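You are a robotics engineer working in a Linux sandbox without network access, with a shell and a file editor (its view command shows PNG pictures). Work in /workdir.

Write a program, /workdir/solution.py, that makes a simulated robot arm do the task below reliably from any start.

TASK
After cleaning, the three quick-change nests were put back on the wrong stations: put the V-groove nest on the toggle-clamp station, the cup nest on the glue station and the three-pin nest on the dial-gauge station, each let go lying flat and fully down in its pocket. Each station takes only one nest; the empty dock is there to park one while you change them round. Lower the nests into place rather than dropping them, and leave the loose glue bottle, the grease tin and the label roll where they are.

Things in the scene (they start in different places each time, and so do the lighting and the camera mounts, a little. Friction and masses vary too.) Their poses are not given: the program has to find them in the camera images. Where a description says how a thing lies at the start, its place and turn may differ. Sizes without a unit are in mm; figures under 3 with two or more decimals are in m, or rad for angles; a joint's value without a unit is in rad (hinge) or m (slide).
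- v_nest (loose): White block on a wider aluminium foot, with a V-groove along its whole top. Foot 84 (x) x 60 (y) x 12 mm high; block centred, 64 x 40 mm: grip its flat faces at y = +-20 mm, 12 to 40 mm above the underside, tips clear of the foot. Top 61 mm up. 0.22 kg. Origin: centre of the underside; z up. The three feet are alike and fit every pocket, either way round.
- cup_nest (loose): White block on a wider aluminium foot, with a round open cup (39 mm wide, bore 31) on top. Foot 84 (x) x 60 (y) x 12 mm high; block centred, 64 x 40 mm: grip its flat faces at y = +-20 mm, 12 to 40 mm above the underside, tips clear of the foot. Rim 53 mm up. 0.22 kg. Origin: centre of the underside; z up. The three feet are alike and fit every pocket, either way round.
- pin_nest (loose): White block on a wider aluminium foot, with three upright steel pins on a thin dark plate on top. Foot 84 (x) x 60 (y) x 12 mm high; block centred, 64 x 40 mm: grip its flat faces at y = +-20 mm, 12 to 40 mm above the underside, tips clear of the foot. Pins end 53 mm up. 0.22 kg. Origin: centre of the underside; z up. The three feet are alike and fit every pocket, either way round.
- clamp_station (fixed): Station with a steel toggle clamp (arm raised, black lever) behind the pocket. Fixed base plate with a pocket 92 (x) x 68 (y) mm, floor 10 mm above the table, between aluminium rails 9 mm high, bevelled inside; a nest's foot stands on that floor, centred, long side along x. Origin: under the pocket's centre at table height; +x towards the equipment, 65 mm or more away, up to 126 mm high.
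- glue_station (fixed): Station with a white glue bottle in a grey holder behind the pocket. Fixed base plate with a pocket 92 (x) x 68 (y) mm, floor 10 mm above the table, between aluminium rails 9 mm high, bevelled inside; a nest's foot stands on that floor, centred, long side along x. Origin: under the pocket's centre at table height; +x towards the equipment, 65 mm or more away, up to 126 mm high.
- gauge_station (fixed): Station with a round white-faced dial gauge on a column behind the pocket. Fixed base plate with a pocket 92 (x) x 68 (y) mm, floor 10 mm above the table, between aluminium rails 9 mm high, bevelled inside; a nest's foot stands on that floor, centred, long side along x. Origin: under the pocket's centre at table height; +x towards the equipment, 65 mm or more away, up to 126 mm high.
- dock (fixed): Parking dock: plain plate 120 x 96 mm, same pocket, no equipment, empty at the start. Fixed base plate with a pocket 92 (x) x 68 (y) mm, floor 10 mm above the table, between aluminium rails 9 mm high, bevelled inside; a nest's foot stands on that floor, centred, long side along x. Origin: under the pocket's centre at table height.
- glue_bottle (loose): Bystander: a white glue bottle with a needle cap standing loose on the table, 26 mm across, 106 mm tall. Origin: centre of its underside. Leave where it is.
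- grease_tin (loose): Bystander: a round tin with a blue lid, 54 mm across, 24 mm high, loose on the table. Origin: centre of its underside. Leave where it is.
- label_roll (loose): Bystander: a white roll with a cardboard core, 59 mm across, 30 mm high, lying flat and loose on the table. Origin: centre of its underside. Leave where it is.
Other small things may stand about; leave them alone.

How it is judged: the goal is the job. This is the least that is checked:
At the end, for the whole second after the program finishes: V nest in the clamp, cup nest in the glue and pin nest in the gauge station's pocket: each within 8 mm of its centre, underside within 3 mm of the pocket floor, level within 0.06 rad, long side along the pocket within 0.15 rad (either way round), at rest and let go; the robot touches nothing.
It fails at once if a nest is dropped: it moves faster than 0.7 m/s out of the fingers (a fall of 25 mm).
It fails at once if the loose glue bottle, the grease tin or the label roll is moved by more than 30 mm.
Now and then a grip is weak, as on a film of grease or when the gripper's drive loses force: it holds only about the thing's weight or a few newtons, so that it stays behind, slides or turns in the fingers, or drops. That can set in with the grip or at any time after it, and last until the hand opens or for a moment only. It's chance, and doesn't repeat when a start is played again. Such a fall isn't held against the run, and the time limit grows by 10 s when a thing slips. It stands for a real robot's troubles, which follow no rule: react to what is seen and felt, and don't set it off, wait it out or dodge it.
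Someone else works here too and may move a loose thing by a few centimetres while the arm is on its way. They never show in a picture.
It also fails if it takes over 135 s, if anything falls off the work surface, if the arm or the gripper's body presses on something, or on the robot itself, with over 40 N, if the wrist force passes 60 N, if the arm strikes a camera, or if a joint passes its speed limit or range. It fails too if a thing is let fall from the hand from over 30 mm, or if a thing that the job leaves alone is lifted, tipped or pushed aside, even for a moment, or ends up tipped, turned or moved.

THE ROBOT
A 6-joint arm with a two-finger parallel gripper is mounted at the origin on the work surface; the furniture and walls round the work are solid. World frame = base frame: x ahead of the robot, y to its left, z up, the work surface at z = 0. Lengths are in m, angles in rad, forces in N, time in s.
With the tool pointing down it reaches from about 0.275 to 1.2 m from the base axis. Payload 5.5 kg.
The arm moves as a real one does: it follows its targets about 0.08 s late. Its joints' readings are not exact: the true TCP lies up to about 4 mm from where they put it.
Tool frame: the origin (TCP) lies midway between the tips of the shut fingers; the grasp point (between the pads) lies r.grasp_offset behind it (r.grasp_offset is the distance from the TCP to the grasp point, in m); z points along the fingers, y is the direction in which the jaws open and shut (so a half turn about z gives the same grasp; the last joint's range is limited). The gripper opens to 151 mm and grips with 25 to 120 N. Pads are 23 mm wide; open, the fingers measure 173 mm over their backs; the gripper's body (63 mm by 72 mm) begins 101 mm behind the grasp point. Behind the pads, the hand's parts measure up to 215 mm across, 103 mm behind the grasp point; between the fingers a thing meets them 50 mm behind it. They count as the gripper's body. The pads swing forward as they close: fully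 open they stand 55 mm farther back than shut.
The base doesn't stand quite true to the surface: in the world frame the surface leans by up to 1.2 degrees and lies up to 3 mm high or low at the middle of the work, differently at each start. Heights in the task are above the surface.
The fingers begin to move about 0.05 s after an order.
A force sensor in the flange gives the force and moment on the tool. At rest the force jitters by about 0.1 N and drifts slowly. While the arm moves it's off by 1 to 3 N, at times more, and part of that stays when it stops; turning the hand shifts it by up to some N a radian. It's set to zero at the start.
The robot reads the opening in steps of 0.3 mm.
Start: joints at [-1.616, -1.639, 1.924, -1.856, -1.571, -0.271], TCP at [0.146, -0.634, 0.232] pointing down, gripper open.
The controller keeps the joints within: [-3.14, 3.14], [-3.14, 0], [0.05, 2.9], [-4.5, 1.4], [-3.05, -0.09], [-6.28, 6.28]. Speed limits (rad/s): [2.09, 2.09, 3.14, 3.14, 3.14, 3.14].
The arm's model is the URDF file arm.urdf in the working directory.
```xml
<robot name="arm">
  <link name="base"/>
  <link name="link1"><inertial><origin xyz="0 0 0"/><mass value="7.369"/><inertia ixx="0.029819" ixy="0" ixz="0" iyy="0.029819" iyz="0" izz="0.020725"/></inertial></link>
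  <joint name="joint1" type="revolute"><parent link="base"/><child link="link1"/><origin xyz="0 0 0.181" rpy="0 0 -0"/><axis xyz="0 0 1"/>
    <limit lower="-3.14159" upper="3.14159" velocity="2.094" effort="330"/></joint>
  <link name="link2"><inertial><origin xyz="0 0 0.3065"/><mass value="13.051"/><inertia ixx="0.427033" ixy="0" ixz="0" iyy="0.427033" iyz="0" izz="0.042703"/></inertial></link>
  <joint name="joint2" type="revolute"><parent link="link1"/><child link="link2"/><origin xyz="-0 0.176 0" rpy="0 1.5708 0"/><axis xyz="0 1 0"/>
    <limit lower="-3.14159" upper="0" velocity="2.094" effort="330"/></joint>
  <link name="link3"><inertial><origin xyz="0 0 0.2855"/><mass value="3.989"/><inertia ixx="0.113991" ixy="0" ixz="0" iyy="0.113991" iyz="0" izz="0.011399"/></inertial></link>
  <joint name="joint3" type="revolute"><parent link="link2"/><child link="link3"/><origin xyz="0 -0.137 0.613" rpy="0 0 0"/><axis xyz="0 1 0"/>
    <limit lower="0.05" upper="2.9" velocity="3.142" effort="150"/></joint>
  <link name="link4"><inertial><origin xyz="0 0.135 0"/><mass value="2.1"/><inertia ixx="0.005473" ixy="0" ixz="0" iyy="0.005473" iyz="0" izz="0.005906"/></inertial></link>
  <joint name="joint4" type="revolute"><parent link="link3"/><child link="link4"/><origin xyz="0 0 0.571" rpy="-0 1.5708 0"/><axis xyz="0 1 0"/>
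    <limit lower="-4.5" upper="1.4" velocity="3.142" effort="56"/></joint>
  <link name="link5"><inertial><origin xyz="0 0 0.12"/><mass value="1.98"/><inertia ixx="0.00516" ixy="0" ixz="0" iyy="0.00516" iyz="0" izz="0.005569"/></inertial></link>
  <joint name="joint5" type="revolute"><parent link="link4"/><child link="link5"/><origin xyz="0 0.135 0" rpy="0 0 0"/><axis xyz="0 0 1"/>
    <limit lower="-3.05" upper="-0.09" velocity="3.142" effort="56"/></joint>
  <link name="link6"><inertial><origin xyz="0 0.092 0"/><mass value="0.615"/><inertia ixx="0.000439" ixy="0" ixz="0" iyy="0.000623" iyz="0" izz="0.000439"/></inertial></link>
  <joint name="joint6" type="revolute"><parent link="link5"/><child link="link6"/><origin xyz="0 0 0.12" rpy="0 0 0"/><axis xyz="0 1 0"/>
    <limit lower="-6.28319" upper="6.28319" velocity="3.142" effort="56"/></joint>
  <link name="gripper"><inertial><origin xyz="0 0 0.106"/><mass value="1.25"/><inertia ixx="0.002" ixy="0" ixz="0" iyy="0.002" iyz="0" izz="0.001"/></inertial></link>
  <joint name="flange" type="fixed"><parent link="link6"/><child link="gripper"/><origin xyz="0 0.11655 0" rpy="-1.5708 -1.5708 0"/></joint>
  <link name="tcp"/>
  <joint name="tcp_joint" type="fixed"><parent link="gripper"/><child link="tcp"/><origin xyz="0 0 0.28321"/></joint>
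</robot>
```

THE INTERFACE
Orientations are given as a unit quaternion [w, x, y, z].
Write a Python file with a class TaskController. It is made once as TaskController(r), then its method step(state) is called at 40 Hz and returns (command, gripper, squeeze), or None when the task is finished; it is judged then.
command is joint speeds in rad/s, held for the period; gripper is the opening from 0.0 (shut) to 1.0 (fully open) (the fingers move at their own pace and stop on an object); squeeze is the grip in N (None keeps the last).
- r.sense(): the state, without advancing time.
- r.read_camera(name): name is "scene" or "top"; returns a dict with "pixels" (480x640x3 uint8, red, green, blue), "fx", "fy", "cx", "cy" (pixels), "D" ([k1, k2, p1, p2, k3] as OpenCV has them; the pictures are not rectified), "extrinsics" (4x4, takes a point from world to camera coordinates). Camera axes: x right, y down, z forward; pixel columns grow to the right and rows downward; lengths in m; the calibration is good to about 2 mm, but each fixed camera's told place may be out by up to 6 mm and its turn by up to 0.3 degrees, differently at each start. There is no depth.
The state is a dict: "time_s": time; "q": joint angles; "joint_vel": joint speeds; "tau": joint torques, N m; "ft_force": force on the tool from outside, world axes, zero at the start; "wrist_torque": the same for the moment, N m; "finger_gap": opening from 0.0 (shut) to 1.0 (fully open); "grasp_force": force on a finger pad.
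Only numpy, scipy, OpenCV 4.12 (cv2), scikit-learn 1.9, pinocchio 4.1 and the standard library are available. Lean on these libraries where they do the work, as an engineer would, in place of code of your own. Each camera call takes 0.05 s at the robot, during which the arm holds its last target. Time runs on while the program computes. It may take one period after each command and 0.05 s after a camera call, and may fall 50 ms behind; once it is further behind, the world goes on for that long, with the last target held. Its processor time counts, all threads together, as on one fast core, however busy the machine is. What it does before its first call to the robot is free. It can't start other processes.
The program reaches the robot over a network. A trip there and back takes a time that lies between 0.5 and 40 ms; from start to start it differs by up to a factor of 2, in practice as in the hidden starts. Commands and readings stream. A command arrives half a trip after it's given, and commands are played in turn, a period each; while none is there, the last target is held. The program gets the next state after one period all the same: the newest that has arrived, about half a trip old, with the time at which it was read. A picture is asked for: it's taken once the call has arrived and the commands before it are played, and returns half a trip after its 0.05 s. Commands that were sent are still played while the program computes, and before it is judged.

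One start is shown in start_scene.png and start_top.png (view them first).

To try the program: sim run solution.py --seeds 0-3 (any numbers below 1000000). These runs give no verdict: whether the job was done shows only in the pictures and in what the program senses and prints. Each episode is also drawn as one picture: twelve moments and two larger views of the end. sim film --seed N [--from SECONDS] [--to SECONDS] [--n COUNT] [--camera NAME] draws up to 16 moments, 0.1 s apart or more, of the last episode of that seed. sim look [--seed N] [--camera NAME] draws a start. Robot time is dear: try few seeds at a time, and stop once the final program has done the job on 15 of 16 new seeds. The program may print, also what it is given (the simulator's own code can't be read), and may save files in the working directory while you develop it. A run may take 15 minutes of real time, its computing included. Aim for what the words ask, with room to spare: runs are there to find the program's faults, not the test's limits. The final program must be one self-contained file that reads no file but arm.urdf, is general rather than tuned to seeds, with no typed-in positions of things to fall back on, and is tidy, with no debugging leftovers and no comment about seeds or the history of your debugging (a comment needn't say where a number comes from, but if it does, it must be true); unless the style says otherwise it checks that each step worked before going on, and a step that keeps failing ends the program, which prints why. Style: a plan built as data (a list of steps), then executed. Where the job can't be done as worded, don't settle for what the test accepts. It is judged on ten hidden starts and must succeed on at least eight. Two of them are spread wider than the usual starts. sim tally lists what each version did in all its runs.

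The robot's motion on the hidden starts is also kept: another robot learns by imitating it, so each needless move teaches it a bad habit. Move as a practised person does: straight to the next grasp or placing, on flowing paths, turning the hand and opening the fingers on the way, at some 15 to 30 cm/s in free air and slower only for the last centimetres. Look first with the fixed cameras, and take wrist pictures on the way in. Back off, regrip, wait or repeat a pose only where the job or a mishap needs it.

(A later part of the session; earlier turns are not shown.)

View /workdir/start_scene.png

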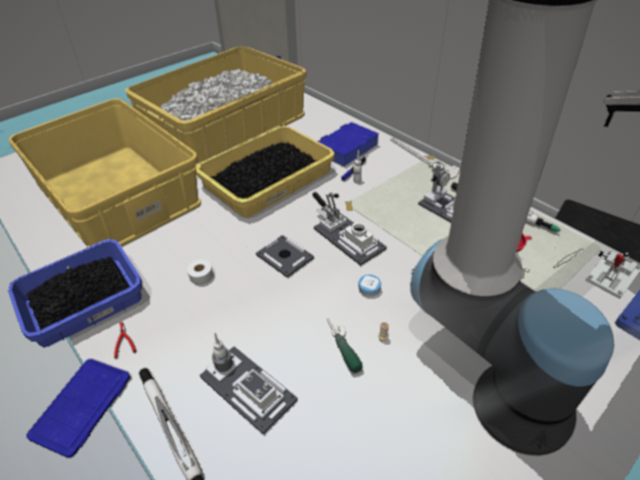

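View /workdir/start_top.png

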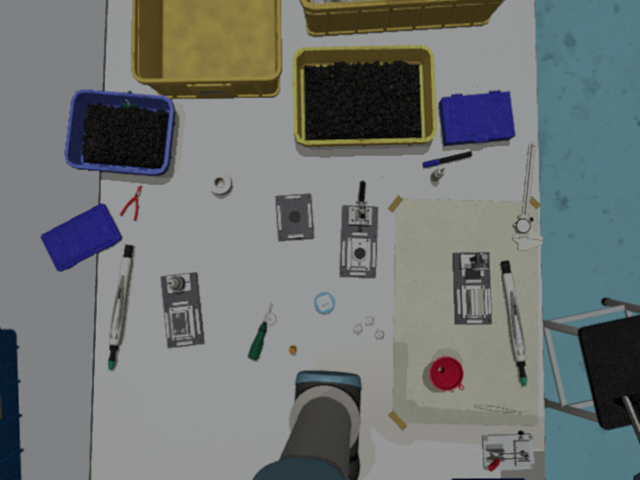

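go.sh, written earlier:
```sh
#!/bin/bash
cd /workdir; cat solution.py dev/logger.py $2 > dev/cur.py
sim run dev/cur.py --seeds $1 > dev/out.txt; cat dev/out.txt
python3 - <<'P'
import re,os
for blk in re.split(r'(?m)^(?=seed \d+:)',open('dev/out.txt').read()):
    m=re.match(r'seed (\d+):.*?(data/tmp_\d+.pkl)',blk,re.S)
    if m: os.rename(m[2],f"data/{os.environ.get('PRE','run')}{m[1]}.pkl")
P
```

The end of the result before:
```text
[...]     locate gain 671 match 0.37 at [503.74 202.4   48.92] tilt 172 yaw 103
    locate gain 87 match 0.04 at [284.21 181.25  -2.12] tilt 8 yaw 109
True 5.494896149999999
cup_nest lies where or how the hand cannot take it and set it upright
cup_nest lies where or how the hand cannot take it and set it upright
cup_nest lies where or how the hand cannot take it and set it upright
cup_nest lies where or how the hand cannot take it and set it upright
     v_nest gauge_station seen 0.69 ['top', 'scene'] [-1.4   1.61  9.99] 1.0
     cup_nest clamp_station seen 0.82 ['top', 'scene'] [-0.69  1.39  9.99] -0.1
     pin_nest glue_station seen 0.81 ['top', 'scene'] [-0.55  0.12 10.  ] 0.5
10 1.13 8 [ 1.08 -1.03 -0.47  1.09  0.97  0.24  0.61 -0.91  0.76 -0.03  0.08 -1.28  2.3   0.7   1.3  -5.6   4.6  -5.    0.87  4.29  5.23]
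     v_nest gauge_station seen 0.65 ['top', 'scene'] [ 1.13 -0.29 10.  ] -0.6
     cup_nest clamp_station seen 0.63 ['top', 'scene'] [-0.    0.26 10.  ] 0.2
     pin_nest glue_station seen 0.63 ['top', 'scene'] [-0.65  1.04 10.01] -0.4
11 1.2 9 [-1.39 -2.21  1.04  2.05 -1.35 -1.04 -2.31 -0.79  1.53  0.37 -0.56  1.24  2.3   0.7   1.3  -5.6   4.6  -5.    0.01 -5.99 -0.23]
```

```bash
cd /workdir; PYTHONPATH=dev python3 - <<'E'
from ed import *
between("    canvas = np.zeros((height * SUPERSAMPLE","\n\nclass Patch",'''    canvas = np.zeros((height * SUPERSAMPLE, width * SUPERSAMPLE, 4), np.uint8)
    for _, corners, values in faces:
        cv2.fillConvexPoly(canvas, corners, values, cv2.LINE_8, 4)
    covered = cv2.compare(cv2.extractChannel(canvas, 0), 0, cv2.CMP_GT)
    layers, cover = (cv2.resize(image, (width, height), interpolation=cv2.INTER_AREA) / np.float32(scale)
                     for image, scale in ((canvas, 110), (covered, 255)))
    layers[..., 2:] -= layers[..., :1]
    return cv2.GaussianBlur(np.dstack([layers, cover, 1 - cover]), (5, 5), LENS_BLUR)
''')
rep("(tones * np.c_[np.ones(len(shown)), np.maximum(normals[:, 2], 0), normals[:, :2]]).tolist())","(110 * tones * np.c_[np.ones(len(shown)), normals[:, 2].clip(0), 1 + normals[:, :2]]).tolist())")
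between("def make_plan","\n\n# ------------------------------------------------- carrying",'''def moves_in_order(bench, order, barred):
    """(nest, fixture) moves that finish the job, parking a nest whenever no station is free; None if stuck."""
    taken = {name: nest.fixture for name, nest in bench.nests.items()
             if np.all(np.abs(nest.offset[:2, 3]) < (0.10, 0.08))}
    left = [name for name in order if not (bench.nests[name].seated and taken[name] == GOAL[name])]
    left.sort(key=lambda name: bench.nests[name].seated)
    moves = []

    def possible(name, fixture):
        unmoved_stray = not bench.nests[name].seated and name not in dict(moves)
        return (all(other == name or there != fixture for other, there in taken.items())
                and not (unmoved_stray and (name, fixture) in barred))

    while left:
        options = [(name, GOAL[name]) for name in left]
        options += [(name, fixture) for name in left if name not in dict(moves) for fixture in FIXTURES[::-1]
                    if not (bench.nests[name].seated and taken[name] == fixture)]
        move = next((option for option in options if possible(*option)), None)
        if move is None:
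            return None
        moves.append(move)
        name, taken[move[0]] = move
        if taken[name] == GOAL[name]:
            left.remove(name)
    return moves


def make_plan(bench, hand_position, barred):
    """The steps that finish the job with the least travel; `barred` holds moves for which there is no room."""
    lost = [Step("find", name) for name, nest in bench.nests.items() if nest.status == "lost"]
    if lost:
        return lost

    def effort(moves):
        places, route = {name: bench.where(name)[:3, 3] for name in GOAL}, [hand_position]
        for name, fixture in moves:
            route += [places[name], bench.survey.fixture(fixture)[:3, 3]]
            places[name] = route[-1]
        return len(moves), np.linalg.norm(np.diff(route, axis=0), axis=1).sum()

    options = [moves for order in permutations(GOAL) if (moves := moves_in_order(bench, order, barred)) is not None]
    if not options:
        raise GiveUp("a fallen nest lies so that the hand cannot take it and set it upright")
    return [Step(action, *move) for move in min(options, key=effort) for action in ("pick", "place")] + [Step("inspect")]
''')
rep("make_plan(self.bench, self.hand[:3, 3])","make_plan(self.bench, self.hand[:3, 3], self.barred)")
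rep("        self.failures, self.failed_grasps = Counter(), Counter()\n","        self.failures, self.failed_grasps, self.barred = Counter(), Counter(), set()\n")
rep('''            raise GiveUp(f"{step.nest} lies where or how the hand cannot take it and set it upright")''','''            self.barred.add((step.nest, step.fixture))
            raise Mishap(f"no grasp has room both here and at the {step.fixture}")''')
rep('''            raise Mishap("the nest is nowhere to be seen")
''','''            raise Mishap("the nest is nowhere to be seen")
        self.barred -= set(product([name], FIXTURES))
''')
done()
E
sed -i 's/except GiveUp/except Mishap/' dev/loc.py; OMP_NUM_THREADS=1 python3 dev/loc.py; OMP_NUM_THREADS=1 python3 dev/t2.py | tail -4
sed -i "s/if s.tag\[:5\]=='place' and s.tag not in s.dropped and s.gap==0:/if s.tag[:5]=='place' and s.tag not in s.dropped and s.gap==0 and all(n.seated for n in s.bench.nests.values()):/; s/return (o\[0\],.34,o\[2\])/return (o[0],.31,o[2])/" dev/drop.py; PRE=drop dev/go.sh 17-20 dev/drop.py | grep -v "plan: \|drawn"
```

```text
    locate gain 493 match 0.50 at [ 483.69 -178.3    30.29] tilt 102 yaw -175
    locate gain 457 match 0.48 at [ 487.27 -178.27   29.84] tilt 102 yaw -172
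True 5.3388480540000005
    locate gain 503 match 0.51 at [ 484.15 -178.6    29.87] tilt 102 yaw -175
    locate gain 458 match 0.48 at [ 487.66 -178.32   29.38] tilt 101 yaw -172
True 7.276344290000001
no grasp has room both here and at the clamp_station
no grasp has room both here and at the glue_station
no grasp has room both here and at the gauge_station
no grasp has room both here and at the dock
    locate gain 680 match 0.38 at [503.11 202.65  46.39] tilt 170 yaw 105
    locate gain 678 match 0.38 at [505.66 203.47  53.71] tilt 164 yaw 100
True 5.131899322999999
    locate gain 87 match 0.04 at [284.07 181.13  -2.18] tilt 7 yaw 108
    locate gain 24 match 0.01 at [284.11 184.22  -3.66] tilt 11 yaw 92
False 6.4562903950000035
no grasp has room both here and at the clamp_station
no grasp has room both here and at the glue_station
no grasp has room both here and at the gauge_station
no grasp has room both here and at the dock
     v_nest gauge_station seen 0.65 ['top', 'scene'] [ 1.1  -0.27 10.  ] -0.5
     cup_nest clamp_station seen 0.63 ['top', 'scene'] [-0.05  0.25 10.  ] 0.3
     pin_nest glue_station seen 0.63 ['top', 'scene'] [-0.62  1.   10.01] -0.4
11 1.5 9 [-1.39 -2.2   0.96  2.03 -1.34 -1.08 -2.3  -0.8   1.62  0.32 -0.53  1.23  2.3   0.7   1.3  -5.6   4.6  -5.    0.03 -5.94 -0.71]
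seed 17: ran (30.21 s, 1.67 s of it while the program computed)
  peaks (forces smoothed over 0.04 s; joint_speed as a share of its limit): {'wrist_N': 15.23, 'joint_speed': 0.45}
  printed:
      INJECT 4.7 place cup_nest dock at 0.50 [ 411.9 -140.3  163.4]
    5.0 s, place cup_nest dock: the nest slipped out of the fingers
        locate gain 1141 match 0.77 at [427.9 -73.4  -2.8] tilt 1 yaw 163
        locate gain 1130 match 0.77 at [428.  -74.   -2.8] tilt 0 yaw 163
      13.7 place v_nest clamp_station h=-1.6 slack=0.0 xy=[-0.1  0.2] grip=[ 0.6  0.  15.2]
      21.3 place pin_nest gauge_station h=-1.2 slack=0.0 xy=[0.  0.1] grip=[ 0.6  0.  14.5]
      27.5 place cup_nest glue_station h=-0.7 slack=0.0 xy=[-0.1  0.1] grip=[-0.2  0.  15.9]
    done: each nest is seated on its station
    data/tmp_1799221810893.pkl {'v_nest': 'cla [1.3 0.2]', 'pin_nest': 'gau [ 0.8 -0.7]', 'cup_nest': 'glu [ 0.4 -0.8]'}
seed 18: ran (58.81 s, 6.99 s of it while the program computed)
  peaks (forces smoothed over 0.04 s; joint_speed as a share of its limit): {'wrist_N': 26.33, 'joint_speed': 0.69}
  printed:
      INJECT 5.2 place v_nest dock at 0.52 [ 535.  -106.6  165.6]
    5.6 s, place v_nest dock: the nest slipped out of the fingers
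        locate gain 742 match 0.71 at [578.8 -89.4   7.4] tilt 9 yaw 0
        locate gain 711 match 0.70 at [578.9 -89.6   7.7] tilt 9 yaw 180
      14.1 place pin_nest gauge_station h=-2.5 slack=0.0 xy=[-0.   0.2] grip=[-0.5  0.  14.3]
      20.4 place v_nest dock h=3.0 slack=0.0 xy=[0.2 0.1] grip=[ 0.1  0.  16. ]
      INJECT 24.8 place cup_nest glue_station at 0.66 [474.7  86.6 164.4]
    25.1 s, place cup_nest glue_station: the nest slipped out of the fingers
        locate gain 1228 match 0.78 at [469.3 145.2   0.4] tilt 2 yaw 160
        locate gain 1225 match 0.78 at [469.2 145.7   0.7] tilt 2 yaw 160
      32.5 place cup_nest glue_station h=-0.1 slack=0.0 xy=[ 0. -0.] grip=[-0.2  0.  15.6]
      INJECT 36.7 place v_nest clamp_station at 0.59 [525.  248.4 166.9]
    37.0 s, place v_nest clamp_station: the nest slipped out of the fingers
        locate gain -162 match -0.16 at [416.2 149.2   8.4] tilt 33 yaw 169
        locate gain -173 match -0.22 at [418.8 118.9  43.2] tilt 103 yaw 157
        locate gain 28 match 0.04 at [375.2 168.6  40.5] tilt 106 yaw 158
        locate gain 15 match 0.02 at [752.9 306.  -10.7] tilt 14 yaw 160
    38.4 s, find v_nest: the nest is nowhere to be seen
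        locate gain 25 match 0.02 at [396.4 156.7  42.3] tilt 123 yaw 173
        locate gain -5 match 0.01 at [403.2 172.2  30.7] tilt 106 yaw -173
        locate gain 392 match 0.33 at [346.7 159.6  44.1] tilt 106 yaw -85
        locate gain 321 match 0.29 at [351.2 160.9  44.1] tilt 106 yaw -81
    41.1 s, pick v_nest: no grasp has room both here and at the clamp_station
      50.4 place v_nest dock h=1.7 slack=0.0 xy=[0. 0.] grip=[ 9.5  0.  25. ]
      56.1 place v_nest clamp_station h=0.2 slack=0.0 xy=[-0.1 -0.1] grip=[-0.3  0.  15.7]
    done: each nest is seated on its station
    data/tmp_1799222002518.pkl {'pin_nest': 'gau [-0.6  1.3]', 'v_nest': 'cla [3.5 1.4]', 'cup_nest': 'glu [0.4 0.7]'}
seed 19: ran (29.88 s, 2.02 s of it while the program computed)
  peaks (forces smoothed over 0.04 s; joint_speed as a share of its limit): {'wrist_N': 13.58, 'joint_speed': 0.41}
  printed:
      INJECT 5.1 place pin_nest dock at 0.25 [ 525.5 -197.6  162.6]
    5.4 s, place pin_nest dock: the nest slipped out of the fingers
        locate gain 1308 match 0.71 at [ 506.5 -139.7    1.8] tilt 8 yaw 12
        locate gain 1293 match 0.71 at [ 506.6 -139.8    1.6] tilt 8 yaw 12
      14.9 place cup_nest glue_station h=-2.0 slack=0.0 xy=[-0.1  0.2] grip=[ 0.5  0.  14.5]
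      21.1 place v_nest clamp_station h=0.5 slack=0.0 xy=[-0.1 -0. ] grip=[ 0.3  0.  15.8]
      27.2 place pin_nest gauge_station h=-0.3 slack=0.0 xy=[-0.1  0.1] grip=[ 0.2  0.  15.6]
    done: each nest is seated on its station
    data/tmp_1799221862859.pkl {'v_nest': 'cla [1.5 0.7]', 'pin_nest': 'gau [1.6 0.5]', 'cup_nest': 'glu [0.3 0.5]'}
seed 20: ran (33.78 s, 4.7 s of it while the program computed)
  peaks (forces smoothed over 0.04 s; joint_speed as a share of its limit): {'wrist_N': 15.8, 'joint_speed': 0.37}
  printed:
      INJECT 5.4 place cup_nest dock at 0.52 [410.   49.4 166.2]
    5.8 s, place cup_nest dock: the nest slipped out of the fingers
        locate gain 583 match 0.30 at [438.   99.    1.3] tilt 3 yaw 13
        locate gain 512 match 0.28 at [436.8  98.5  -0.1] tilt 1 yaw 130
      14.4 place v_nest clamp_station h=0.1 slack=0.0 xy=[-0.  0.] grip=[-0.2  0.  16.9]
    14.7 s, pick pin_nest: a nest is not where it should be
        locate gain 741 match 0.37 at [438.   97.7  -0.6] tilt 2 yaw 12
        locate gain 710 match 0.37 at [437.9  98.9  -0.3] tilt 3 yaw 12
      22.2 place pin_nest gauge_station h=-0.7 slack=0.0 xy=[-0.1  0. ] grip=[ 0.1  0.  15.9]
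    22.9 s, pick cup_nest: a nest is not where it should be
        locate gain 553 match 0.30 at [437.7  98.5  -0.5] tilt 2 yaw 12
        locate gain 494 match 0.28 at [438.9 101.1  -1.4] tilt 4 yaw 131
      31.1 place cup_nest glue_station h=2.7 slack=0.0 xy=[ 0.  -0.1] grip=[ 0.2  0.  15.6]
    done: each nest is seated on its station
    data/tmp_1799221843785.pkl {'pin_nest': 'gau [ 0.8 -0.3]', 'v_nest': 'cla [0.7 0.4]', 'cup_nest': 'glu [0.9 1. ]'}
4 run
```

```bash
cd /workdir; python3 - <<'E'
import pickle
for n in ('drop18','drop20'):
    d=pickle.load(open(f'data/{n}.pkl','rb'));print([(i,p['tag']) for i,p in enumerate(d['pics']) if 'find' in p['tag']])
print('\n'.join(d['notes']))
E
sim film --seed 18 --from 41 --to 51 --n 12; python3 dev/lastpic.py drop20:2 drop18:13
```

View /workdir/pics/a.png

```text
[(2, 'find v_nest'), (8, 'find cup_nest'), (12, 'find v_nest'), (13, 'find v_nest')]
[(2, 'find cup_nest'), (5, 'find cup_nest'), (8, 'find cup_nest')]
  pic 0 t=0.1 
    v_nest gauge_station seen 0.42 ['top', 'scene'] [-0.6 -1.2 10. ] -0.1
    cup_nest clamp_station seen 0.61 ['top'] [ 0.2 -0.5 10. ] 0.1
    pin_nest glue_station seen 0.59 ['top', 'scene'] [-0.2 -0.7 10. ] -1.0
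  pic 1 t=3.4 pick cup_nest
    pin_nest glue_station seen 0.60 ['top', 'scene'] [-0.2 -0.7 10. ] -0.9
    v_nest gauge_station seen 0.46 ['top', 'scene'] [-0.7 -1.5 10. ] 0.7
  pic 2 t=7.3 find cup_nest
  pic 3 t=11.0 pick v_nest
    pin_nest glue_station seen 0.69 ['top'] [-0.3 -0.9 10. ] -1.1
    cup_nest gauge_station lost 0.21 ['scene'] [-21.  93.   1.] -1.0
  pic 4 t=14.5 place v_nest clamp_station
    pin_nest glue_station seen 0.59 ['top', 'scene'] [-0.2 -0.9 10. ] -1.1
  pic 5 t=15.9 find cup_nest
  pic 6 t=19.3 pick pin_nest
    cup_nest gauge_station seen 0.37 ['top', 'scene'] [-22.   92.1   0.5] -2.3
  pic 7 t=22.4 place pin_nest gauge_station
    v_nest clamp_station seen 0.55 ['top', 'scene'] [ 0.5  0.3 10. ] 0.3
    cup_nest gauge_station lost 0.22 ['scene'] [-21.9  92.    0.5] -2.4
  pic 8 t=24.3 find cup_nest
  pic 9 t=28.0 pick cup_nest
    pin_nest gauge_station seen 0.68 ['top'] [ 0.1 -0.5 10. ] 0.1
    v_nest clamp_station seen 0.55 ['top', 'scene'] [ 0.7  0.4 10. ] 0.3
  pic 10 t=31.2 place cup_nest glue_station
    pin_nest gauge_station seen 0.53 ['top', 'scene'] [ 0.9 -0.2 10. ] -0.0
  pic 11 t=32.4 inspect
    pin_nest gauge_station seen 0.55 ['top', 'scene'] [ 0.8 -0.3 10. ] -0.1
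    cup_nest glue_station seen 0.35 ['scene'] [ 0.9  1.  10. ] 0.2
picture: /workdir/pics/part_2_18.png
```

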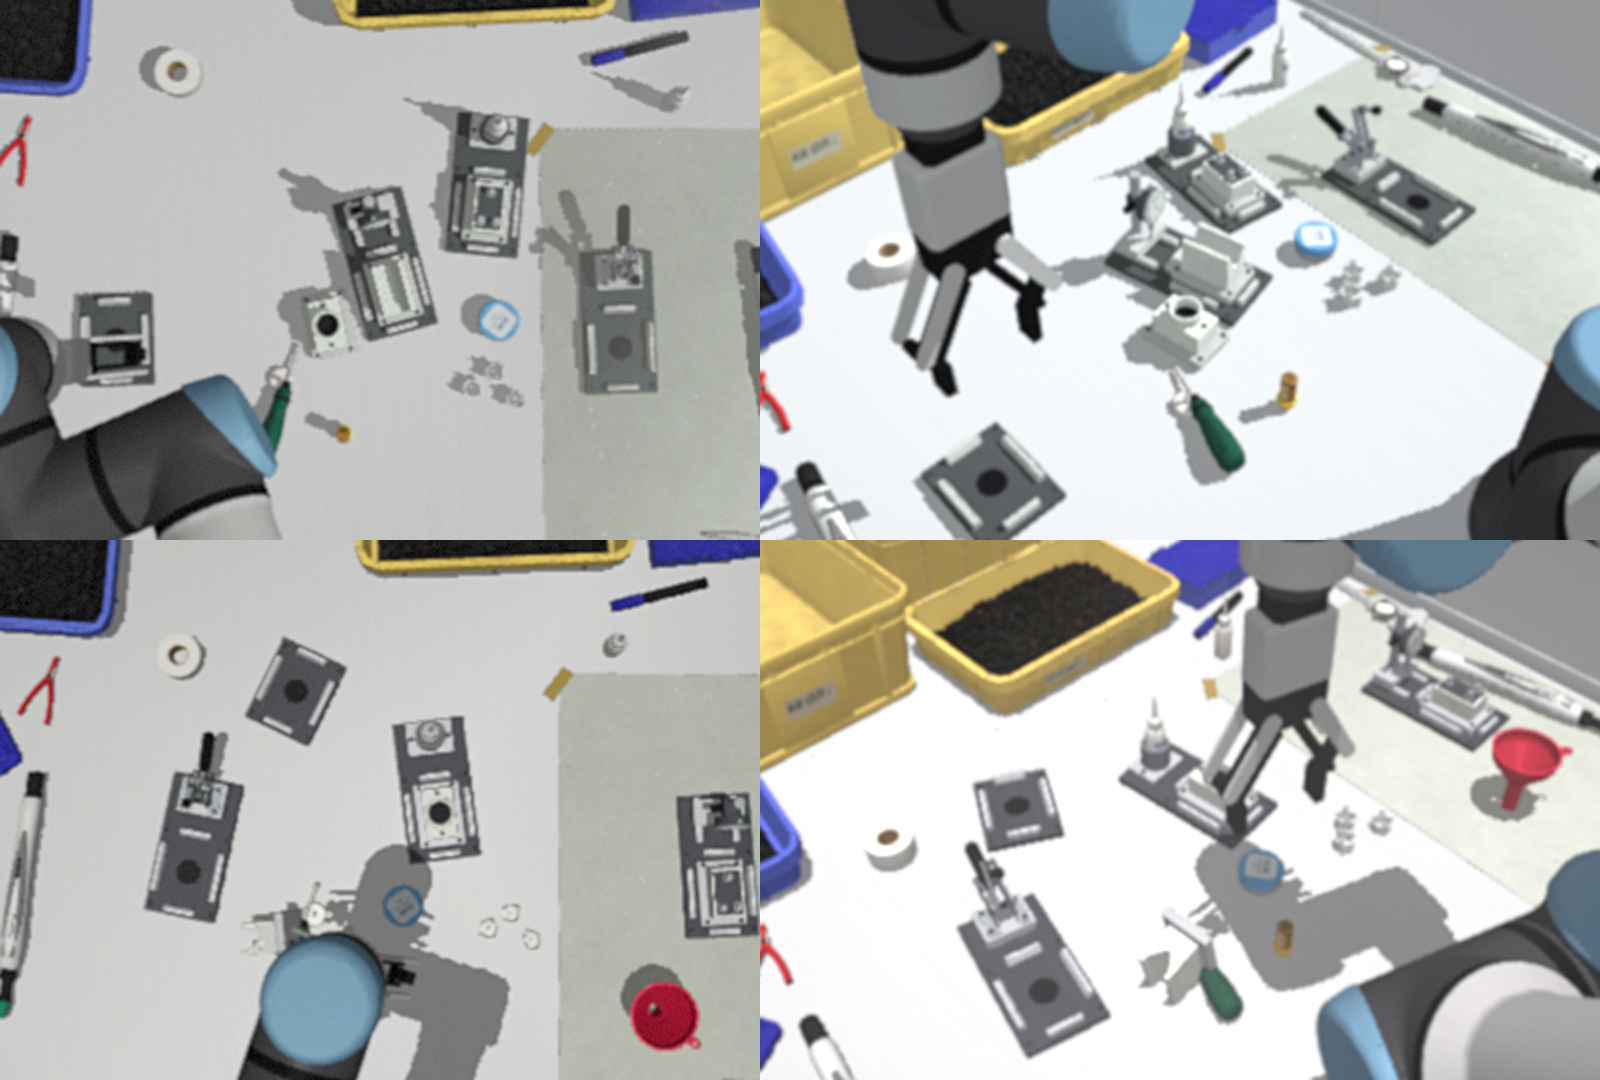

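```bash
cd /workdir; cat > dev/stat.py <<'E'
from t2 import *
import glob
R=[];W=[]
def rep(self,name,score,patches):
    if not self.nests[name].seated: print('  unseated',name,score,self.nests[name].offset[:3,3]);return
    pl=self.where(name);tot=sum(cost(p.detail[p.mask]) for p in patches)
    R.append((score,gain(patches,(name,pl))/tot,len(patches)))
    if len(R)%4==0:
        a=np.random.uniform(0,6.3);r=np.random.uniform(.008,.035);w=displaced(pl,np.r_[r*np.cos(a),r*np.sin(a),0,0,0,0])
        w=finish(fit(patches,(name,w),FLAT,4));W.append((r*1000,np.linalg.norm((w-pl)[:2,3])*1000,match(patches,[(name,w)]),gain(patches,(name,w))/tot))
Workbench.report=rep
for f in sorted(glob.glob('data/run*.pkl')):
    ds=pickle.load(open(f,'rb'))['pics'];B=Workbench(arm,finder,pics(ds[0]))
    for p in ds[1:]:
        w=p['tag'].split()
        if w[0]=='pick': B.nests[w[1]].status='held'
        names=[k for k,n in B.nests.items() if n.known]
        if w[0]=='place': B.nests[w[1]]=Nest(w[2],SEAT,'placed')
        finish(B.digest(pics(p,B.survey.cameras),names))
R=np.array(R);print(len(R));print(R[np.argsort(R[:,0])[:10]].T);print(R[np.argsort(R[:,1])[:10]].T)
W=np.array(W);print(W[np.argsort(-W[:,2])][W[np.argsort(-W[:,2])][:,1]>4][:14])
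E
mv dev/stat.py dev/scores.py; OMP_NUM_THREADS=1 python3 dev/scores.py; python3 dev/moved.py run8 run9 run10 run11 run12 run13 run14 run15
```

View /workdir/pics/part_2_18.png

View /workdir/pics/a.png

```text
351
[[0.28 0.37 0.42 0.43 0.46 0.47 0.47 0.47 0.47 0.47]
 [0.23 0.29 0.42 0.43 0.33 0.3  0.43 0.4  0.42 0.28]
 [1.   1.   1.   2.   1.   1.   1.   1.   1.   1.  ]]
[[0.28 0.48 0.47 0.37 0.47 0.47 0.49 0.52 0.46 0.49]
 [0.23 0.28 0.28 0.29 0.3  0.3  0.3  0.32 0.33 0.38]
 [1.   1.   1.   1.   1.   1.   1.   1.   1.   1.  ]]
[[13.25  5.1   0.48  0.38]
 [13.91  7.15  0.37  0.27]
 [13.04  8.49  0.31  0.24]
 [23.61 11.75  0.28  0.23]
 [13.19 11.41  0.28  0.12]
 [17.76 17.26  0.26  0.15]
 [18.1  16.01  0.24  0.16]
 [22.18 21.69  0.23  0.14]
 [16.9  11.05  0.21  0.11]
 [22.58 22.16  0.19  0.05]
 [15.55 16.82  0.19  0.11]
 [11.07 12.42  0.19  0.03]
 [15.56 12.26  0.19  0.11]
 [24.63 21.33  0.19  0.1 ]]
```

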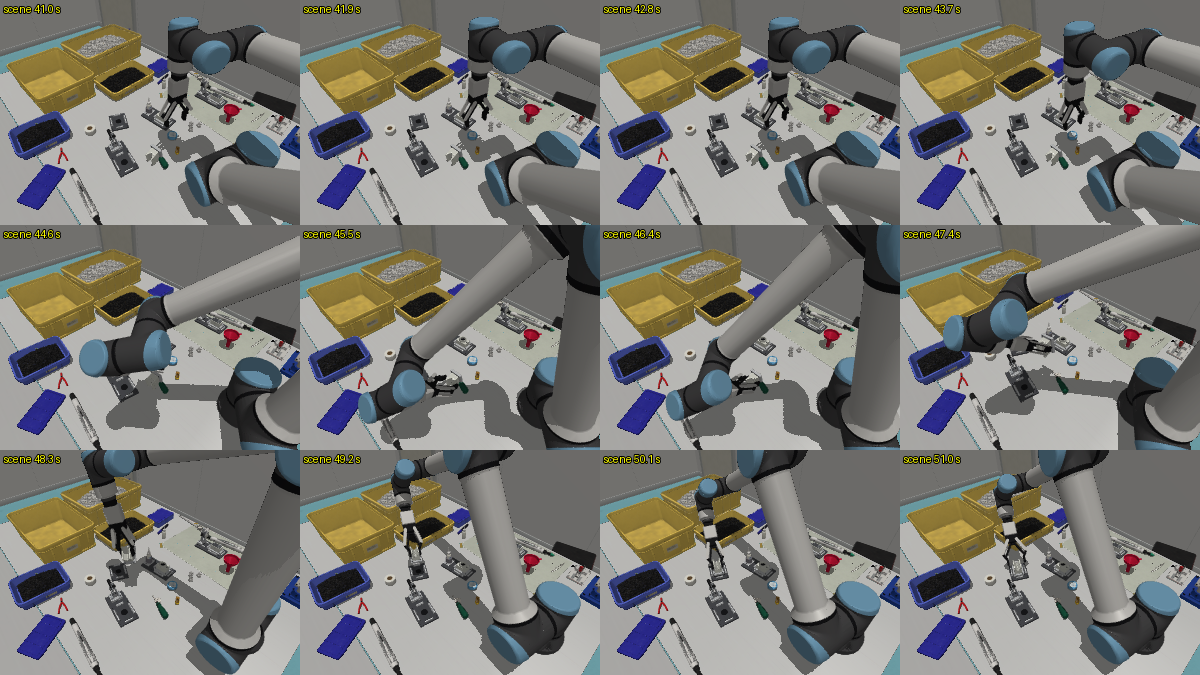

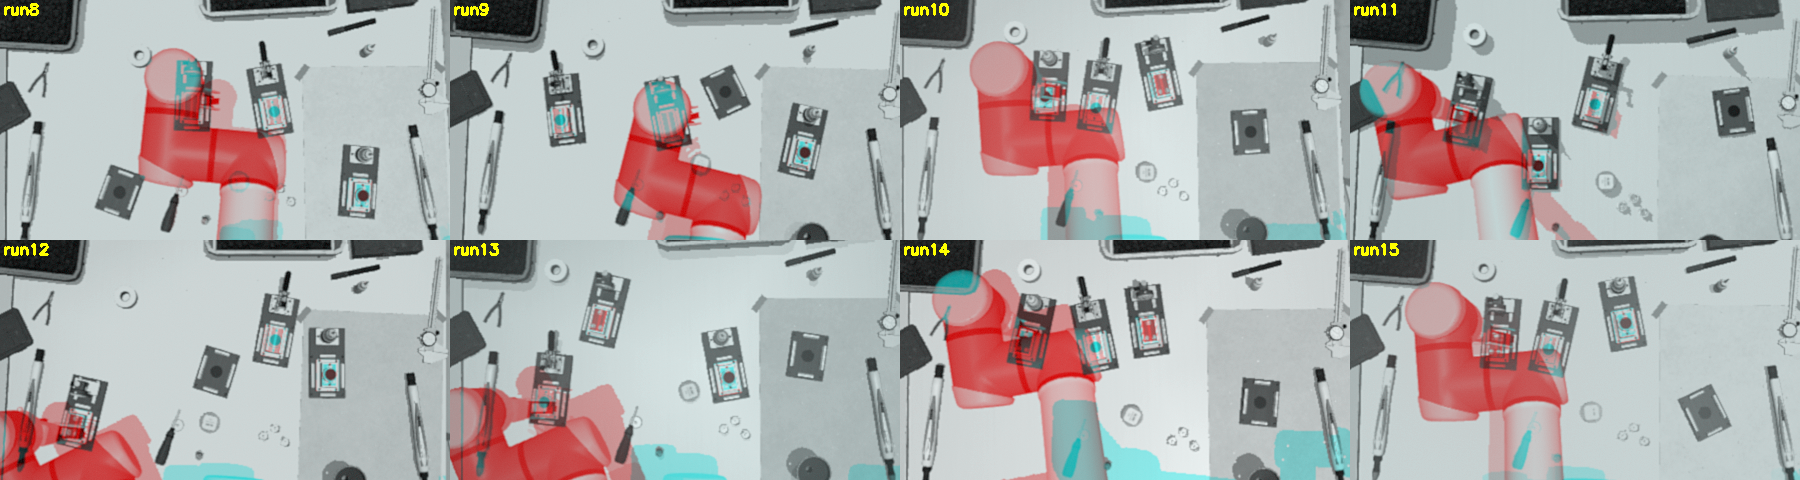

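```bash
cd /workdir; PYTHONPATH=dev python3 - <<'E'
from ed import *
rep("fit(patches, (name, place), FLAT, 4)\n        score","fit(patches, (name, place), FLAT, 6)\n        score")
rep("if score < 0.25 or (before.seated and not self.nests[name].seated):","if score < 0.1 or (before.seated and not (score > 0.25 and self.nests[name].seated)):")
rep('''"""Least distance from the balls to the table and to the known bodies other than a nest."""''','''"""Least distance from the balls to the table, the cameras and the known bodies other than a nest."""''')
rep("        return (np.min(distances, 0)","        distances += [np.linalg.norm(balls[:, :3] - camera.position, axis=1) - 0.12\n                      for camera in self.survey.cameras.values()]\n        return (np.min(distances, 0)")
rep("first_joint=4","first_joint=2")
done()
E
cat > dev/faults.py <<'E'

_B2=TaskController
class TaskController(_B2):
    """development only: one wrong belief per transfer"""
    n=-1; fault=None; seen=()
    def choose_transfer(s,step):
        t=super().choose_transfer(step);s.fault=None
        if step not in s.seen and s.bench.nests[step.nest].seated and len(s.seen)<4:
            s.seen+=(step,)
            if s.n<0: s.n=int(s.bench.where('v_nest')[0,3]*1000)%2*4
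            s.fault=['raily','turn','high','missy','high','railx','missx','turn'][s.n%8];s.n+=1;print('  INJECT',s.fault,step)
            s.true=t.hand
            if s.fault=='turn': t.hand=pose((0,0,.034))@pose(turn=(0,.35,0))@pose((0,0,-.034))@t.hand
            if s.fault=='high': t.hand=pose((0,0,{'v_nest':.025,'cup_nest':.015,'pin_nest':.013}[step.nest]))@t.hand
            if s.fault=='missy': t.hand=pose((0,.03,0))@t.hand
            if s.fault=='missx': t.hand=pose((.025,0,0))@t.hand
            if s.fault=='raily': t.seat=pose((0,.009,0))@t.seat
            if s.fault=='railx': t.seat=pose((-.009,0,0))@t.seat
        return t
    def grip(s,name): return s.true if s.fault in('turn','high','missx') else super().grip(name)
    def glance(s):
        super().glance()
        if s.fault in('raily','railx') and s.tag[:5]=='place': s.fix=s.tag.split()[1]
    fix=None
    def step(s,st):
        o=super().step(st)
        if s.fix: s.bench.nests[s.fix].offset=SEAT;s.fix=None
        return o
E
PRE=fault dev/go.sh 21-23 dev/faults.py | grep -v "plan: \|drawn"
```

```text
seed 21: ran (43.08 s, 3.98 s of it while the program computed)
  peaks (forces smoothed over 0.04 s; joint_speed as a share of its limit): {'wrist_N': 14.85, 'joint_speed': 0.4}
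  printed:
      INJECT raily pick v_nest
      8.0 place v_nest dock h=4.4 slack=0.0 xy=[0.7 9.1] grip=[ 2.5  0.  15.7]
      INJECT turn pick pin_nest
      14.4 place pin_nest gauge_station h=12.0 slack=0.0 xy=[ 0.2 -0.6] grip=[ 0.   0.  15.4]
      INJECT high pick cup_nest
    14.8 s, pick cup_nest: a nest is not where it should be
        locate gain 956 match 0.46 at [587.6 396.4   0.7] tilt 8 yaw 14
        locate gain 263 match 0.23 at [593.1 358.8  27.4] tilt 95 yaw -168
      22.2 place cup_nest glue_station h=0.3 slack=0.0 xy=[-0.3 -0.1] grip=[ 0.2  0.  15.5]
    24.9 s, pick v_nest: the fingers met something on the way down
        locate gain 992 match 0.46 at [586.9 395.8   0.8] tilt 8 yaw 13
        locate gain 869 match 0.45 at [600.9 392.  -16.5] tilt 9 yaw 15
    30.5 s, pick v_nest: the fingers met something on the way down
        locate gain 1486 match 0.64 at [579.6 398.2  10.6] tilt 8 yaw 12
        locate gain 780 match 0.41 at [602.4 391.4 -16.1] tilt 9 yaw 17
      40.4 place v_nest clamp_station h=-0.1 slack=0.0 xy=[-0.1 -0.1] grip=[ 0.1  0.  15.9]
    done: each nest is seated on its station
    data/tmp_1799222334623.pkl {'pin_nest': 'gau [ 4.7 -0.7]', 'cup_nest': 'glu [1.8 0.7]', 'v_nest': 'cla [-0.2  2.4]'}
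seed 22: ran (55.88 s, 6.38 s of it while the program computed)
  peaks (forces smoothed over 0.04 s; joint_speed as a share of its limit): {'wrist_N': 51.56, 'joint_speed': 0.51}
  printed:
      INJECT raily pick pin_nest
      7.1 place pin_nest dock h=8.9 slack=0.0 xy=[0.1 8.2] grip=[-0.7  0.  16.7]
      INJECT turn pick cup_nest
      13.5 place cup_nest glue_station h=11.3 slack=0.0 xy=[ 0.6 -0.1] grip=[ 0.   0.  15.4]
      INJECT high pick v_nest
      19.3 place v_nest clamp_station h=25.9 slack=0.0 xy=[ 0.5 -0.2] grip=[ 0.   0.  15.4]
    19.9 s, pick pin_nest: a nest is not where it should be
        locate gain 1301 match 0.75 at [ 572.  -332.    15.8] tilt 9 yaw 30
        locate gain 1255 match 0.73 at [ 571.7 -332.2   15.1] tilt 10 yaw 30
        locate gain 1745 match 0.84 at [ 643.9 -128.3   12.9] tilt 6 yaw -13
        locate gain 1730 match 0.84 at [ 643.8 -128.3   12.7] tilt 6 yaw 166
      26.9 place cup_nest glue_station h=3.6 slack=0.0 xy=[ 9.  -0.1] grip=[ 0.2  0.  15.6]
      34.5 place pin_nest gauge_station h=-0.9 slack=0.0 xy=[-0.2 -0. ] grip=[-0.1  0.  15.7]
    35.7 s, inspect: cup_nest is not seen to be seated on the glue_station
        locate gain 1730 match 0.84 at [ 644.  -128.1   12.6] tilt 5 yaw -13
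        locate gain 1716 match 0.84 at [ 644.1 -128.1   12.9] tilt 6 yaw 167
      40.6 place cup_nest glue_station h=3.3 slack=0.0 xy=[9.  0.1] grip=[ 0.2  0.  15.6]
    42.0 s, inspect: cup_nest is not seen to be seated on the glue_station
        locate gain 1788 match 0.82 at [ 644.5 -128.    12.1] tilt 6 yaw -14
        locate gain 1785 match 0.82 at [ 644.4 -127.9   12.6] tilt 6 yaw 167
      46.9 place cup_nest glue_station h=2.8 slack=0.0 xy=[9.3 0.3] grip=[ 0.2  0.  15.6]
    48.6 s, inspect: cup_nest is not seen to be seated on the glue_station
        locate gain 1764 match 0.82 at [ 644.6 -127.7   12.3] tilt 6 yaw -13
        locate gain 1755 match 0.82 at [ 644.7 -127.8   12.6] tilt 6 yaw 167
      52.5 place cup_nest glue_station h=3.0 slack=0.0 xy=[9.4 0.6] grip=[ 0.2  0.  15.6]
    54.4 s, inspect: cup_nest is not seen to be seated on the glue_station
    giving up: 'inspect' failed 4 times; last: cup_nest is not seen to be seated on the glue_station
    data/tmp_1799222451893.pkl {'pin_nest': 'gau [0.3 0.5]', 'cup_nest': 'glu [6.4 0.6]', 'v_nest': 'cla [-0.   0.1]'}
seed 23: ran (52.94 s, 4.67 s of it while the program computed)
  peaks (forces smoothed over 0.04 s; joint_speed as a share of its limit): {'wrist_N': 53.38, 'joint_speed': 0.37}
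  printed:
      INJECT high pick v_nest
      6.4 place v_nest dock h=24.3 slack=0.0 xy=[ 0.8 -0.6] grip=[ 0.   0.  15.4]
      INJECT railx pick pin_nest
    10.0 s, place pin_nest gauge_station: the nest stayed behind
      15.8 place pin_nest gauge_station h=0.8 slack=0.0 xy=[-0.2  0.1] grip=[ 0.2  0.  15.7]
      INJECT missx pick cup_nest
      22.1 place cup_nest glue_station h=7.1 slack=0.0 xy=[ 0.4 -0.1] grip=[ 0.   0.  15.4]
      INJECT turn pick v_nest
      27.5 place v_nest clamp_station h=11.9 slack=0.0 xy=[ 0.4 -0.2] grip=[ 0.   0.  15.4]
    28.7 s, inspect: cup_nest is not seen to be seated on the glue_station
        locate gain 2277 match 0.72 at [587.2 294.8  15.1] tilt 7 yaw 176
        locate gain 2250 match 0.71 at [587.  294.9  15.2] tilt 7 yaw -3
      33.9 place cup_nest glue_station h=3.9 slack=0.0 xy=[-24.3   0.7] grip=[-0.4  0.  15.5]
    35.3 s, inspect: cup_nest is not seen to be seated on the glue_station
        locate gain 2261 match 0.72 at [588.6 295.1  15.3] tilt 7 yaw 176
        locate gain 2251 match 0.72 at [588.6 295.2  15. ] tilt 7 yaw -3
      42.4 place cup_nest glue_station h=6.0 slack=0.0 xy=[-23.    1.1] grip=[-0.2  0.  15.7]
    44.0 s, inspect: cup_nest is not seen to be seated on the glue_station
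        locate gain 2219 match 0.71 at [589.8 295.5  14.7] tilt 7 yaw -3
        locate gain 2193 match 0.72 at [589.7 295.2  14.9] tilt 7 yaw 177
      49.5 place cup_nest glue_station h=5.7 slack=0.0 xy=[-21.7   1.6] grip=[ 0.   0.  15.5]
    done: each nest is seated on its station
    data/tmp_1799222418582.pkl {'v_nest': 'cla [-2.4 -1. ]', 'cup_nest': 'glu [-4.7  0.3]', 'pin_nest': 'gau [-0.5 -1.4]'}
3 run
```

```bash
cd /workdir; PYTHONPATH=dev python3 - <<'E'
from ed import *
between("def landing(left","# ------------------------------------------------- the plan",'''def landing(left, slide):
    """Speed for lowering a nest that may have slid down in the fingers by as much as `slide`."""
    height = left - OVERTRAVEL
    return np.clip(0.007 + 2.8 * height, 0.012, 0.045) + 5 * np.maximum(height - slide, 0)


''')
between("    def glide(self","    def give_way",'''    def route(self, start, end, clear_height, along_fingers):
        """The corners of the way up, across and down; a short step aside needs only a small lift."""
        change = difference(start, end)
        sideways, turning = np.linalg.norm(change[:2]), np.linalg.norm(change[3:])
        if sideways < 0.012 and turning < 0.2 and abs(change[2]) > 0.03:
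            return []
        level = clear_height + max(self.bench.survey.table_height(place[:3, 3]) for place in (start, end))
        if sideways < 0.04 and turning < 0.3 and self.gap == 0:
            level = max(start[2, 3], end[2, 3]) + 0.04
        vias = [np.r_[start[:2, 3], max(level, start[2, 3])]]
        if along_fingers and lean(end) > 0.1:
            entry = end[:3, 3] - 0.06 * end[:3, 2]
            return vias + [np.r_[entry[:2], level], entry]
        return vias + [np.r_[end[:2, 3], level]] if end[2, 3] < level else vias

    def glide(self, aim, clear_height, speed_near_end=stopping, interrupt=lambda left: False, along_fingers=False):
        """Move to aim(), following changes of the aim; False if interrupt(way left) says stop."""
        start, end = self.hand, self.by_readings(aim())
        path = trajectory(start, self.route(start, end, clear_height, along_fingers), end, speed_near_end)
        run = np.cumsum(np.linalg.norm(np.diff(path[:, :3], axis=0), axis=1))
        correction = np.zeros(6)
        for change, gone in zip(path[1:], run):
            if interrupt(run[-1] - gone):
                return False
            if gone > 0.015:
                correction += 0.12 * (difference(end, self.by_readings(aim())) - correction)
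            yield self.command(displaced(start, change + correction))
        return True

''')
rep("np.clip(lengths[[0, -1]] - 0.04, 0, CORNER)","np.clip(lengths[[0, -1]] - 0.04, 0.3 * lengths[[0, -1]], None).clip(max=CORNER)")
between("        slack, far = 0.0, True","        if not self.holding():\n            yield from self.lose",'''        slipped, rise = False, 0.0

        def aim():
            return survey.fixture(step.fixture) @ pose((0, 0, rise - OVERTRAVEL)) @ seat @ self.grip(name)

        def interrupt(left):
            nonlocal slipped, rise
            lifted = self.carried(name)[2, 3] > self.bench.where(name)[2, 3] + 0.005
            slipped = slipped or (lifted and self.feels_slip())
            rise = MOST_SLIDE[name] - 0.015 if slipped and left > 0.18 else 0.0     # it may now hang lower
            push = np.linalg.norm(self.forces[-1] - self.steady_force())
            return not self.holding() or left < OVERTRAVEL + 0.003 or (left < 0.055 and push > 3.5 + 60 * left)

        hanging = TIP_HEIGHT + 0.03 * tilt(self.bench.where(name))
        yield from self.glide(aim, CLEAR_HEIGHT + hanging, lambda left: landing(left, MOST_SLIDE[name]), interrupt)
''')
rep("height, slack, self","height, slipped, self")
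between("        for rounds, keep in ((3, 4)","        self.report(name, ranked",'''
        def best_of(places, rounds, keep):
            fitted = []
            for place in places:
                patches = self.patches(pictures, name, place)
                if patches and all(np.linalg.norm(apply(place - other, NEST_MIDDLE)) > 0.03 for other in others):
                    place = finish(fit(patches, (name, place), FREE if len(patches) > 1 else FLAT, rounds))
                    fitted.append((gain(patches, (name, place)), place))
            return sorted(fitted, key=lambda option: -option[0])[:keep]

        # A fit can stick at the wrong distance along the slanting camera's line of sight, so others are tried.
        ranked = best_of([place for _, place in best_of(options, 3, 4)], 5, 1)
        for _, place in ranked[:1]:
            sight = unit(place[:3, 3] - self.survey.cameras["scene"].position)
            ranked = best_of([pose(sight * along) @ place for along in (-0.016, -0.008, 0, 0.008)], 7, 1)
''')
between("        if not ranked or ranked[0][0]","    def report",'''        if not ranked or ranked[0][0] < LEAST_GAIN:
            return False
        self.note(name, ranked[0][1], "seen")
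        return True

''')
rep("PROBES = np.diag","LEAST_GAIN = 200        # for a nest to count as found\nPROBES = np.diag")
done()
l=open('/workdir/dev/logger.py').read()
l=l.replace("for g,m,p in score: print(f'    locate gain {g:.0f} match {m:.2f} at","for g,p in score: print(f'    locate gain {g:.0f} at");open('/workdir/dev/logger.py','w').write(l)
l=open('/workdir/dev/loc.py').read()
l=l.replace("for g,m,p in score: print(f'    locate gain {g:.0f} match {m:.2f} at","for g,p in score: print(f'    locate gain {g:.0f} at");open('/workdir/dev/loc.py','w').write(l)
E
cat > dev/loc2.py <<'E'
from loc import *
d=pickle.load(open('data/fault21.pkl','rb'))
for i in [i for i,p in enumerate(d['pics']) if 'find' in p['tag']]:
    B,P=setup('fault21',i,{},'v_nest',(.58,.39,0));print(i,B.survey.fixture('dock')[:3,3]);B.locate(P,'v_nest',.12);print([p.seen for p in B.patches(P,'v_nest',B.where('v_nest'),0)])
E
OMP_NUM_THREADS=1 python3 dev/loc2.py;OMP_NUM_THREADS=1 python3 dev/loc.py | grep -v grasp
```

```text
5 [ 0.58  0.38 -0.  ]
    locate gain 1494 at [579.1  399.25  11.47] tilt 9 yaw 12
[np.float64(1.0), np.float64(1.0)]
8 [ 0.58  0.38 -0.  ]
    locate gain 1536 at [578.68 399.1   11.48] tilt 9 yaw 12
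[np.float64(1.0), np.float64(1.0)]
9 [ 0.58  0.38 -0.  ]
    locate gain 1497 at [579.58 398.27  11.07] tilt 9 yaw 12
[np.float64(1.0), np.float64(1.0)]
    locate gain -27 at [ 599.31 -184.36   15.5 ] tilt 0 yaw 137
False 1.943336124
    locate gain -12 at [277.64  11.28  -1.  ] tilt 0 yaw 16
False 4.675728316000001
clamp_station Grasp(across_ends=False, lean=np.float64(0.0), play=0.024) 8.537736462515939e-07
gauge_station Grasp(across_ends=False, lean=np.float64(0.0), play=0.024) 8.537736462515939e-07
dock Grasp(across_ends=False, lean=np.float64(0.0), play=0.024) 8.537736462515939e-07
    locate gain 719 at [503.76 202.39  45.38] tilt 169 yaw 105
True 6.269515556999998
    locate gain 373 at [330.4  161.07  52.3 ] tilt 102 yaw -98
True 7.359873179000001
glue_station Grasp(across_ends=False, lean=np.float64(-0.6981317007977318), play=0.024) 61.87934843976971
dock Grasp(across_ends=False, lean=np.float64(-0.6981317007977318), play=0.024) 61.87934843976971
```

```bash
cd /workdir; PYTHONPATH=dev python3 - <<'E'
from ed import *
rep("        self.free = camera.unhidden(balls)\n","""        self.free = camera.unhidden(balls)
        self.change = np.broadcast_to(np.inf, self.grey.shape)

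    def compare(self, earlier):
        \"\"\"Note how much each pixel's local contrast differs from that in an earlier picture.\"\"\"
        self.change = np.where(earlier.free, np.abs(detail(self.grey) - detail(earlier.grey)), np.float32(1))
""")
rep("        self.light = USUAL_LIGHT\n\n    def misfit","        self.change = picture.change[cut][self.mask]\n        self.light = USUAL_LIGHT\n\n    def misfit")
rep('''by the scenery alone."""
    return sum(cost(patch.misfit([])) - cost(patch.misfit([body])) for patch in patches)''','''by the scenery and what was there before."""
    return sum(cost(np.minimum(np.abs(patch.misfit([])), patch.change)) - cost(patch.misfit([body]))
               for patch in patches)''')
rep("        log = np.log(12 + grey)\n","        strange &= cv2.getRectSubPix(picture.change, (side, side), (float(u), float(v))) > 0.03\n        log = np.log(12 + grey)\n")
rep("        finish(self.digest(pictures, list(GOAL)))\n","""        finish(self.digest(pictures, list(GOAL)))
        self.backdrops = pictures       # the table without the nests
        nests = np.array([np.r_[apply(self.where(name), NEST_MIDDLE), 0.06] for name in GOAL])
        for picture in self.backdrops:
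            picture.free &= picture.camera.unhidden(nests)
""")
rep("        last = self.where(name)\n        centre","        for picture, backdrop in zip(pictures, self.backdrops):\n            picture.compare(backdrop)\n        last = self.where(name)\n        centre")
done()
E
cat > dev/loc3.py <<'E'
from loc import *
cup17=pose((.427,-.08,-.0026),(0,0,np.radians(153)))
C=[('drop17',2,dict(pin_nest='glue_station'),'v_nest',(.5,-.2,0)),
 ('drop16',-1,dict(pin_nest='gauge_station',v_nest=pose((.5413,.1077,-.002),(0,0,np.radians(18)))),'cup_nest',(.52,.16,0)),
 ('drop16',2,dict(pin_nest='glue_station',cup_nest='clamp_station'),'v_nest',(.52,.12,0)),
 ('drop18',13,dict(pin_nest='gauge_station',cup_nest='glue_station'),'v_nest',(.5,.28,0)),
 ('drop18',12,dict(pin_nest='gauge_station',cup_nest='glue_station'),'v_nest',(.5,.28,0)),
 ('drop18',2,dict(pin_nest='glue_station',cup_nest='clamp_station'),'v_nest',(.55,-.07,0)),
 ('drop20',2,dict(pin_nest='glue_station',v_nest='gauge_station'),'cup_nest',(.41,.09,0)),
 ('drop20',5,dict(pin_nest='glue_station',v_nest='clamp_station'),'cup_nest',(.41,.09,0)),
 ('drop19',2,dict(cup_nest='clamp_station',v_nest='gauge_station'),'pin_nest',(.52,-.16,0)),
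 ('fault21',5,dict(cup_nest='clamp_station',pin_nest='gauge_station'),'v_nest',(.58,.39,0))]
for c in C[1:]:
  print(c[:2])
  for r in(.12,.25):
    B,P=setup(*c);B.locate(P,c[3],r)
E
OMP_NUM_THREADS=1 python3 dev/loc3.py
```

```text
('drop16', -1)
    locate gain -152 at [505.4  203.55  53.74] tilt 165 yaw 100
    locate gain 5 at [292.16 -54.39  37.84] tilt 106 yaw -24
('drop16', 2)
    locate gain 776 at [541.53 107.61  -1.37] tilt 2 yaw 18
    locate gain 776 at [541.29 107.8   -1.05] tilt 2 yaw 18
('drop18', 13)
    locate gain -30 at [393.06 192.84  53.68] tilt 175 yaw 167
    locate gain 41 at [345.7  160.17  44.58] tilt 106 yaw -87
('drop18', 12)
    locate gain -9 at [399.96 192.76  46.08] tilt 174 yaw 174
    locate gain -36 at [374.9  200.73   1.47] tilt 0 yaw 104
('drop18', 2)
    locate gain 590 at [578.78 -86.05   8.68] tilt 10 yaw 0
    locate gain 595 at [578.89 -86.46   9.17] tilt 9 yaw 0
('drop20', 2)
    locate gain 332 at [439.2   98.96  -0.65] tilt 4 yaw 13
    locate gain 371 at [438.63  97.49  -1.05] tilt 3 yaw 11
('drop20', 5)
    locate gain 585 at [439.62  97.76  -1.05] tilt 4 yaw 12
    locate gain 565 at [439.82  98.44  -0.81] tilt 4 yaw 13
('drop19', 2)
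    locate gain 1086 at [ 506.12 -138.95    1.96] tilt 8 yaw 12
    locate gain 1093 at [ 506.26 -139.78    1.87] tilt 8 yaw 12
('fault21', 5)
    locate gain 715 at [579.1  399.25  11.47] tilt 9 yaw 12
    locate gain 715 at [579.1  399.25  11.47] tilt 9 yaw 12
```

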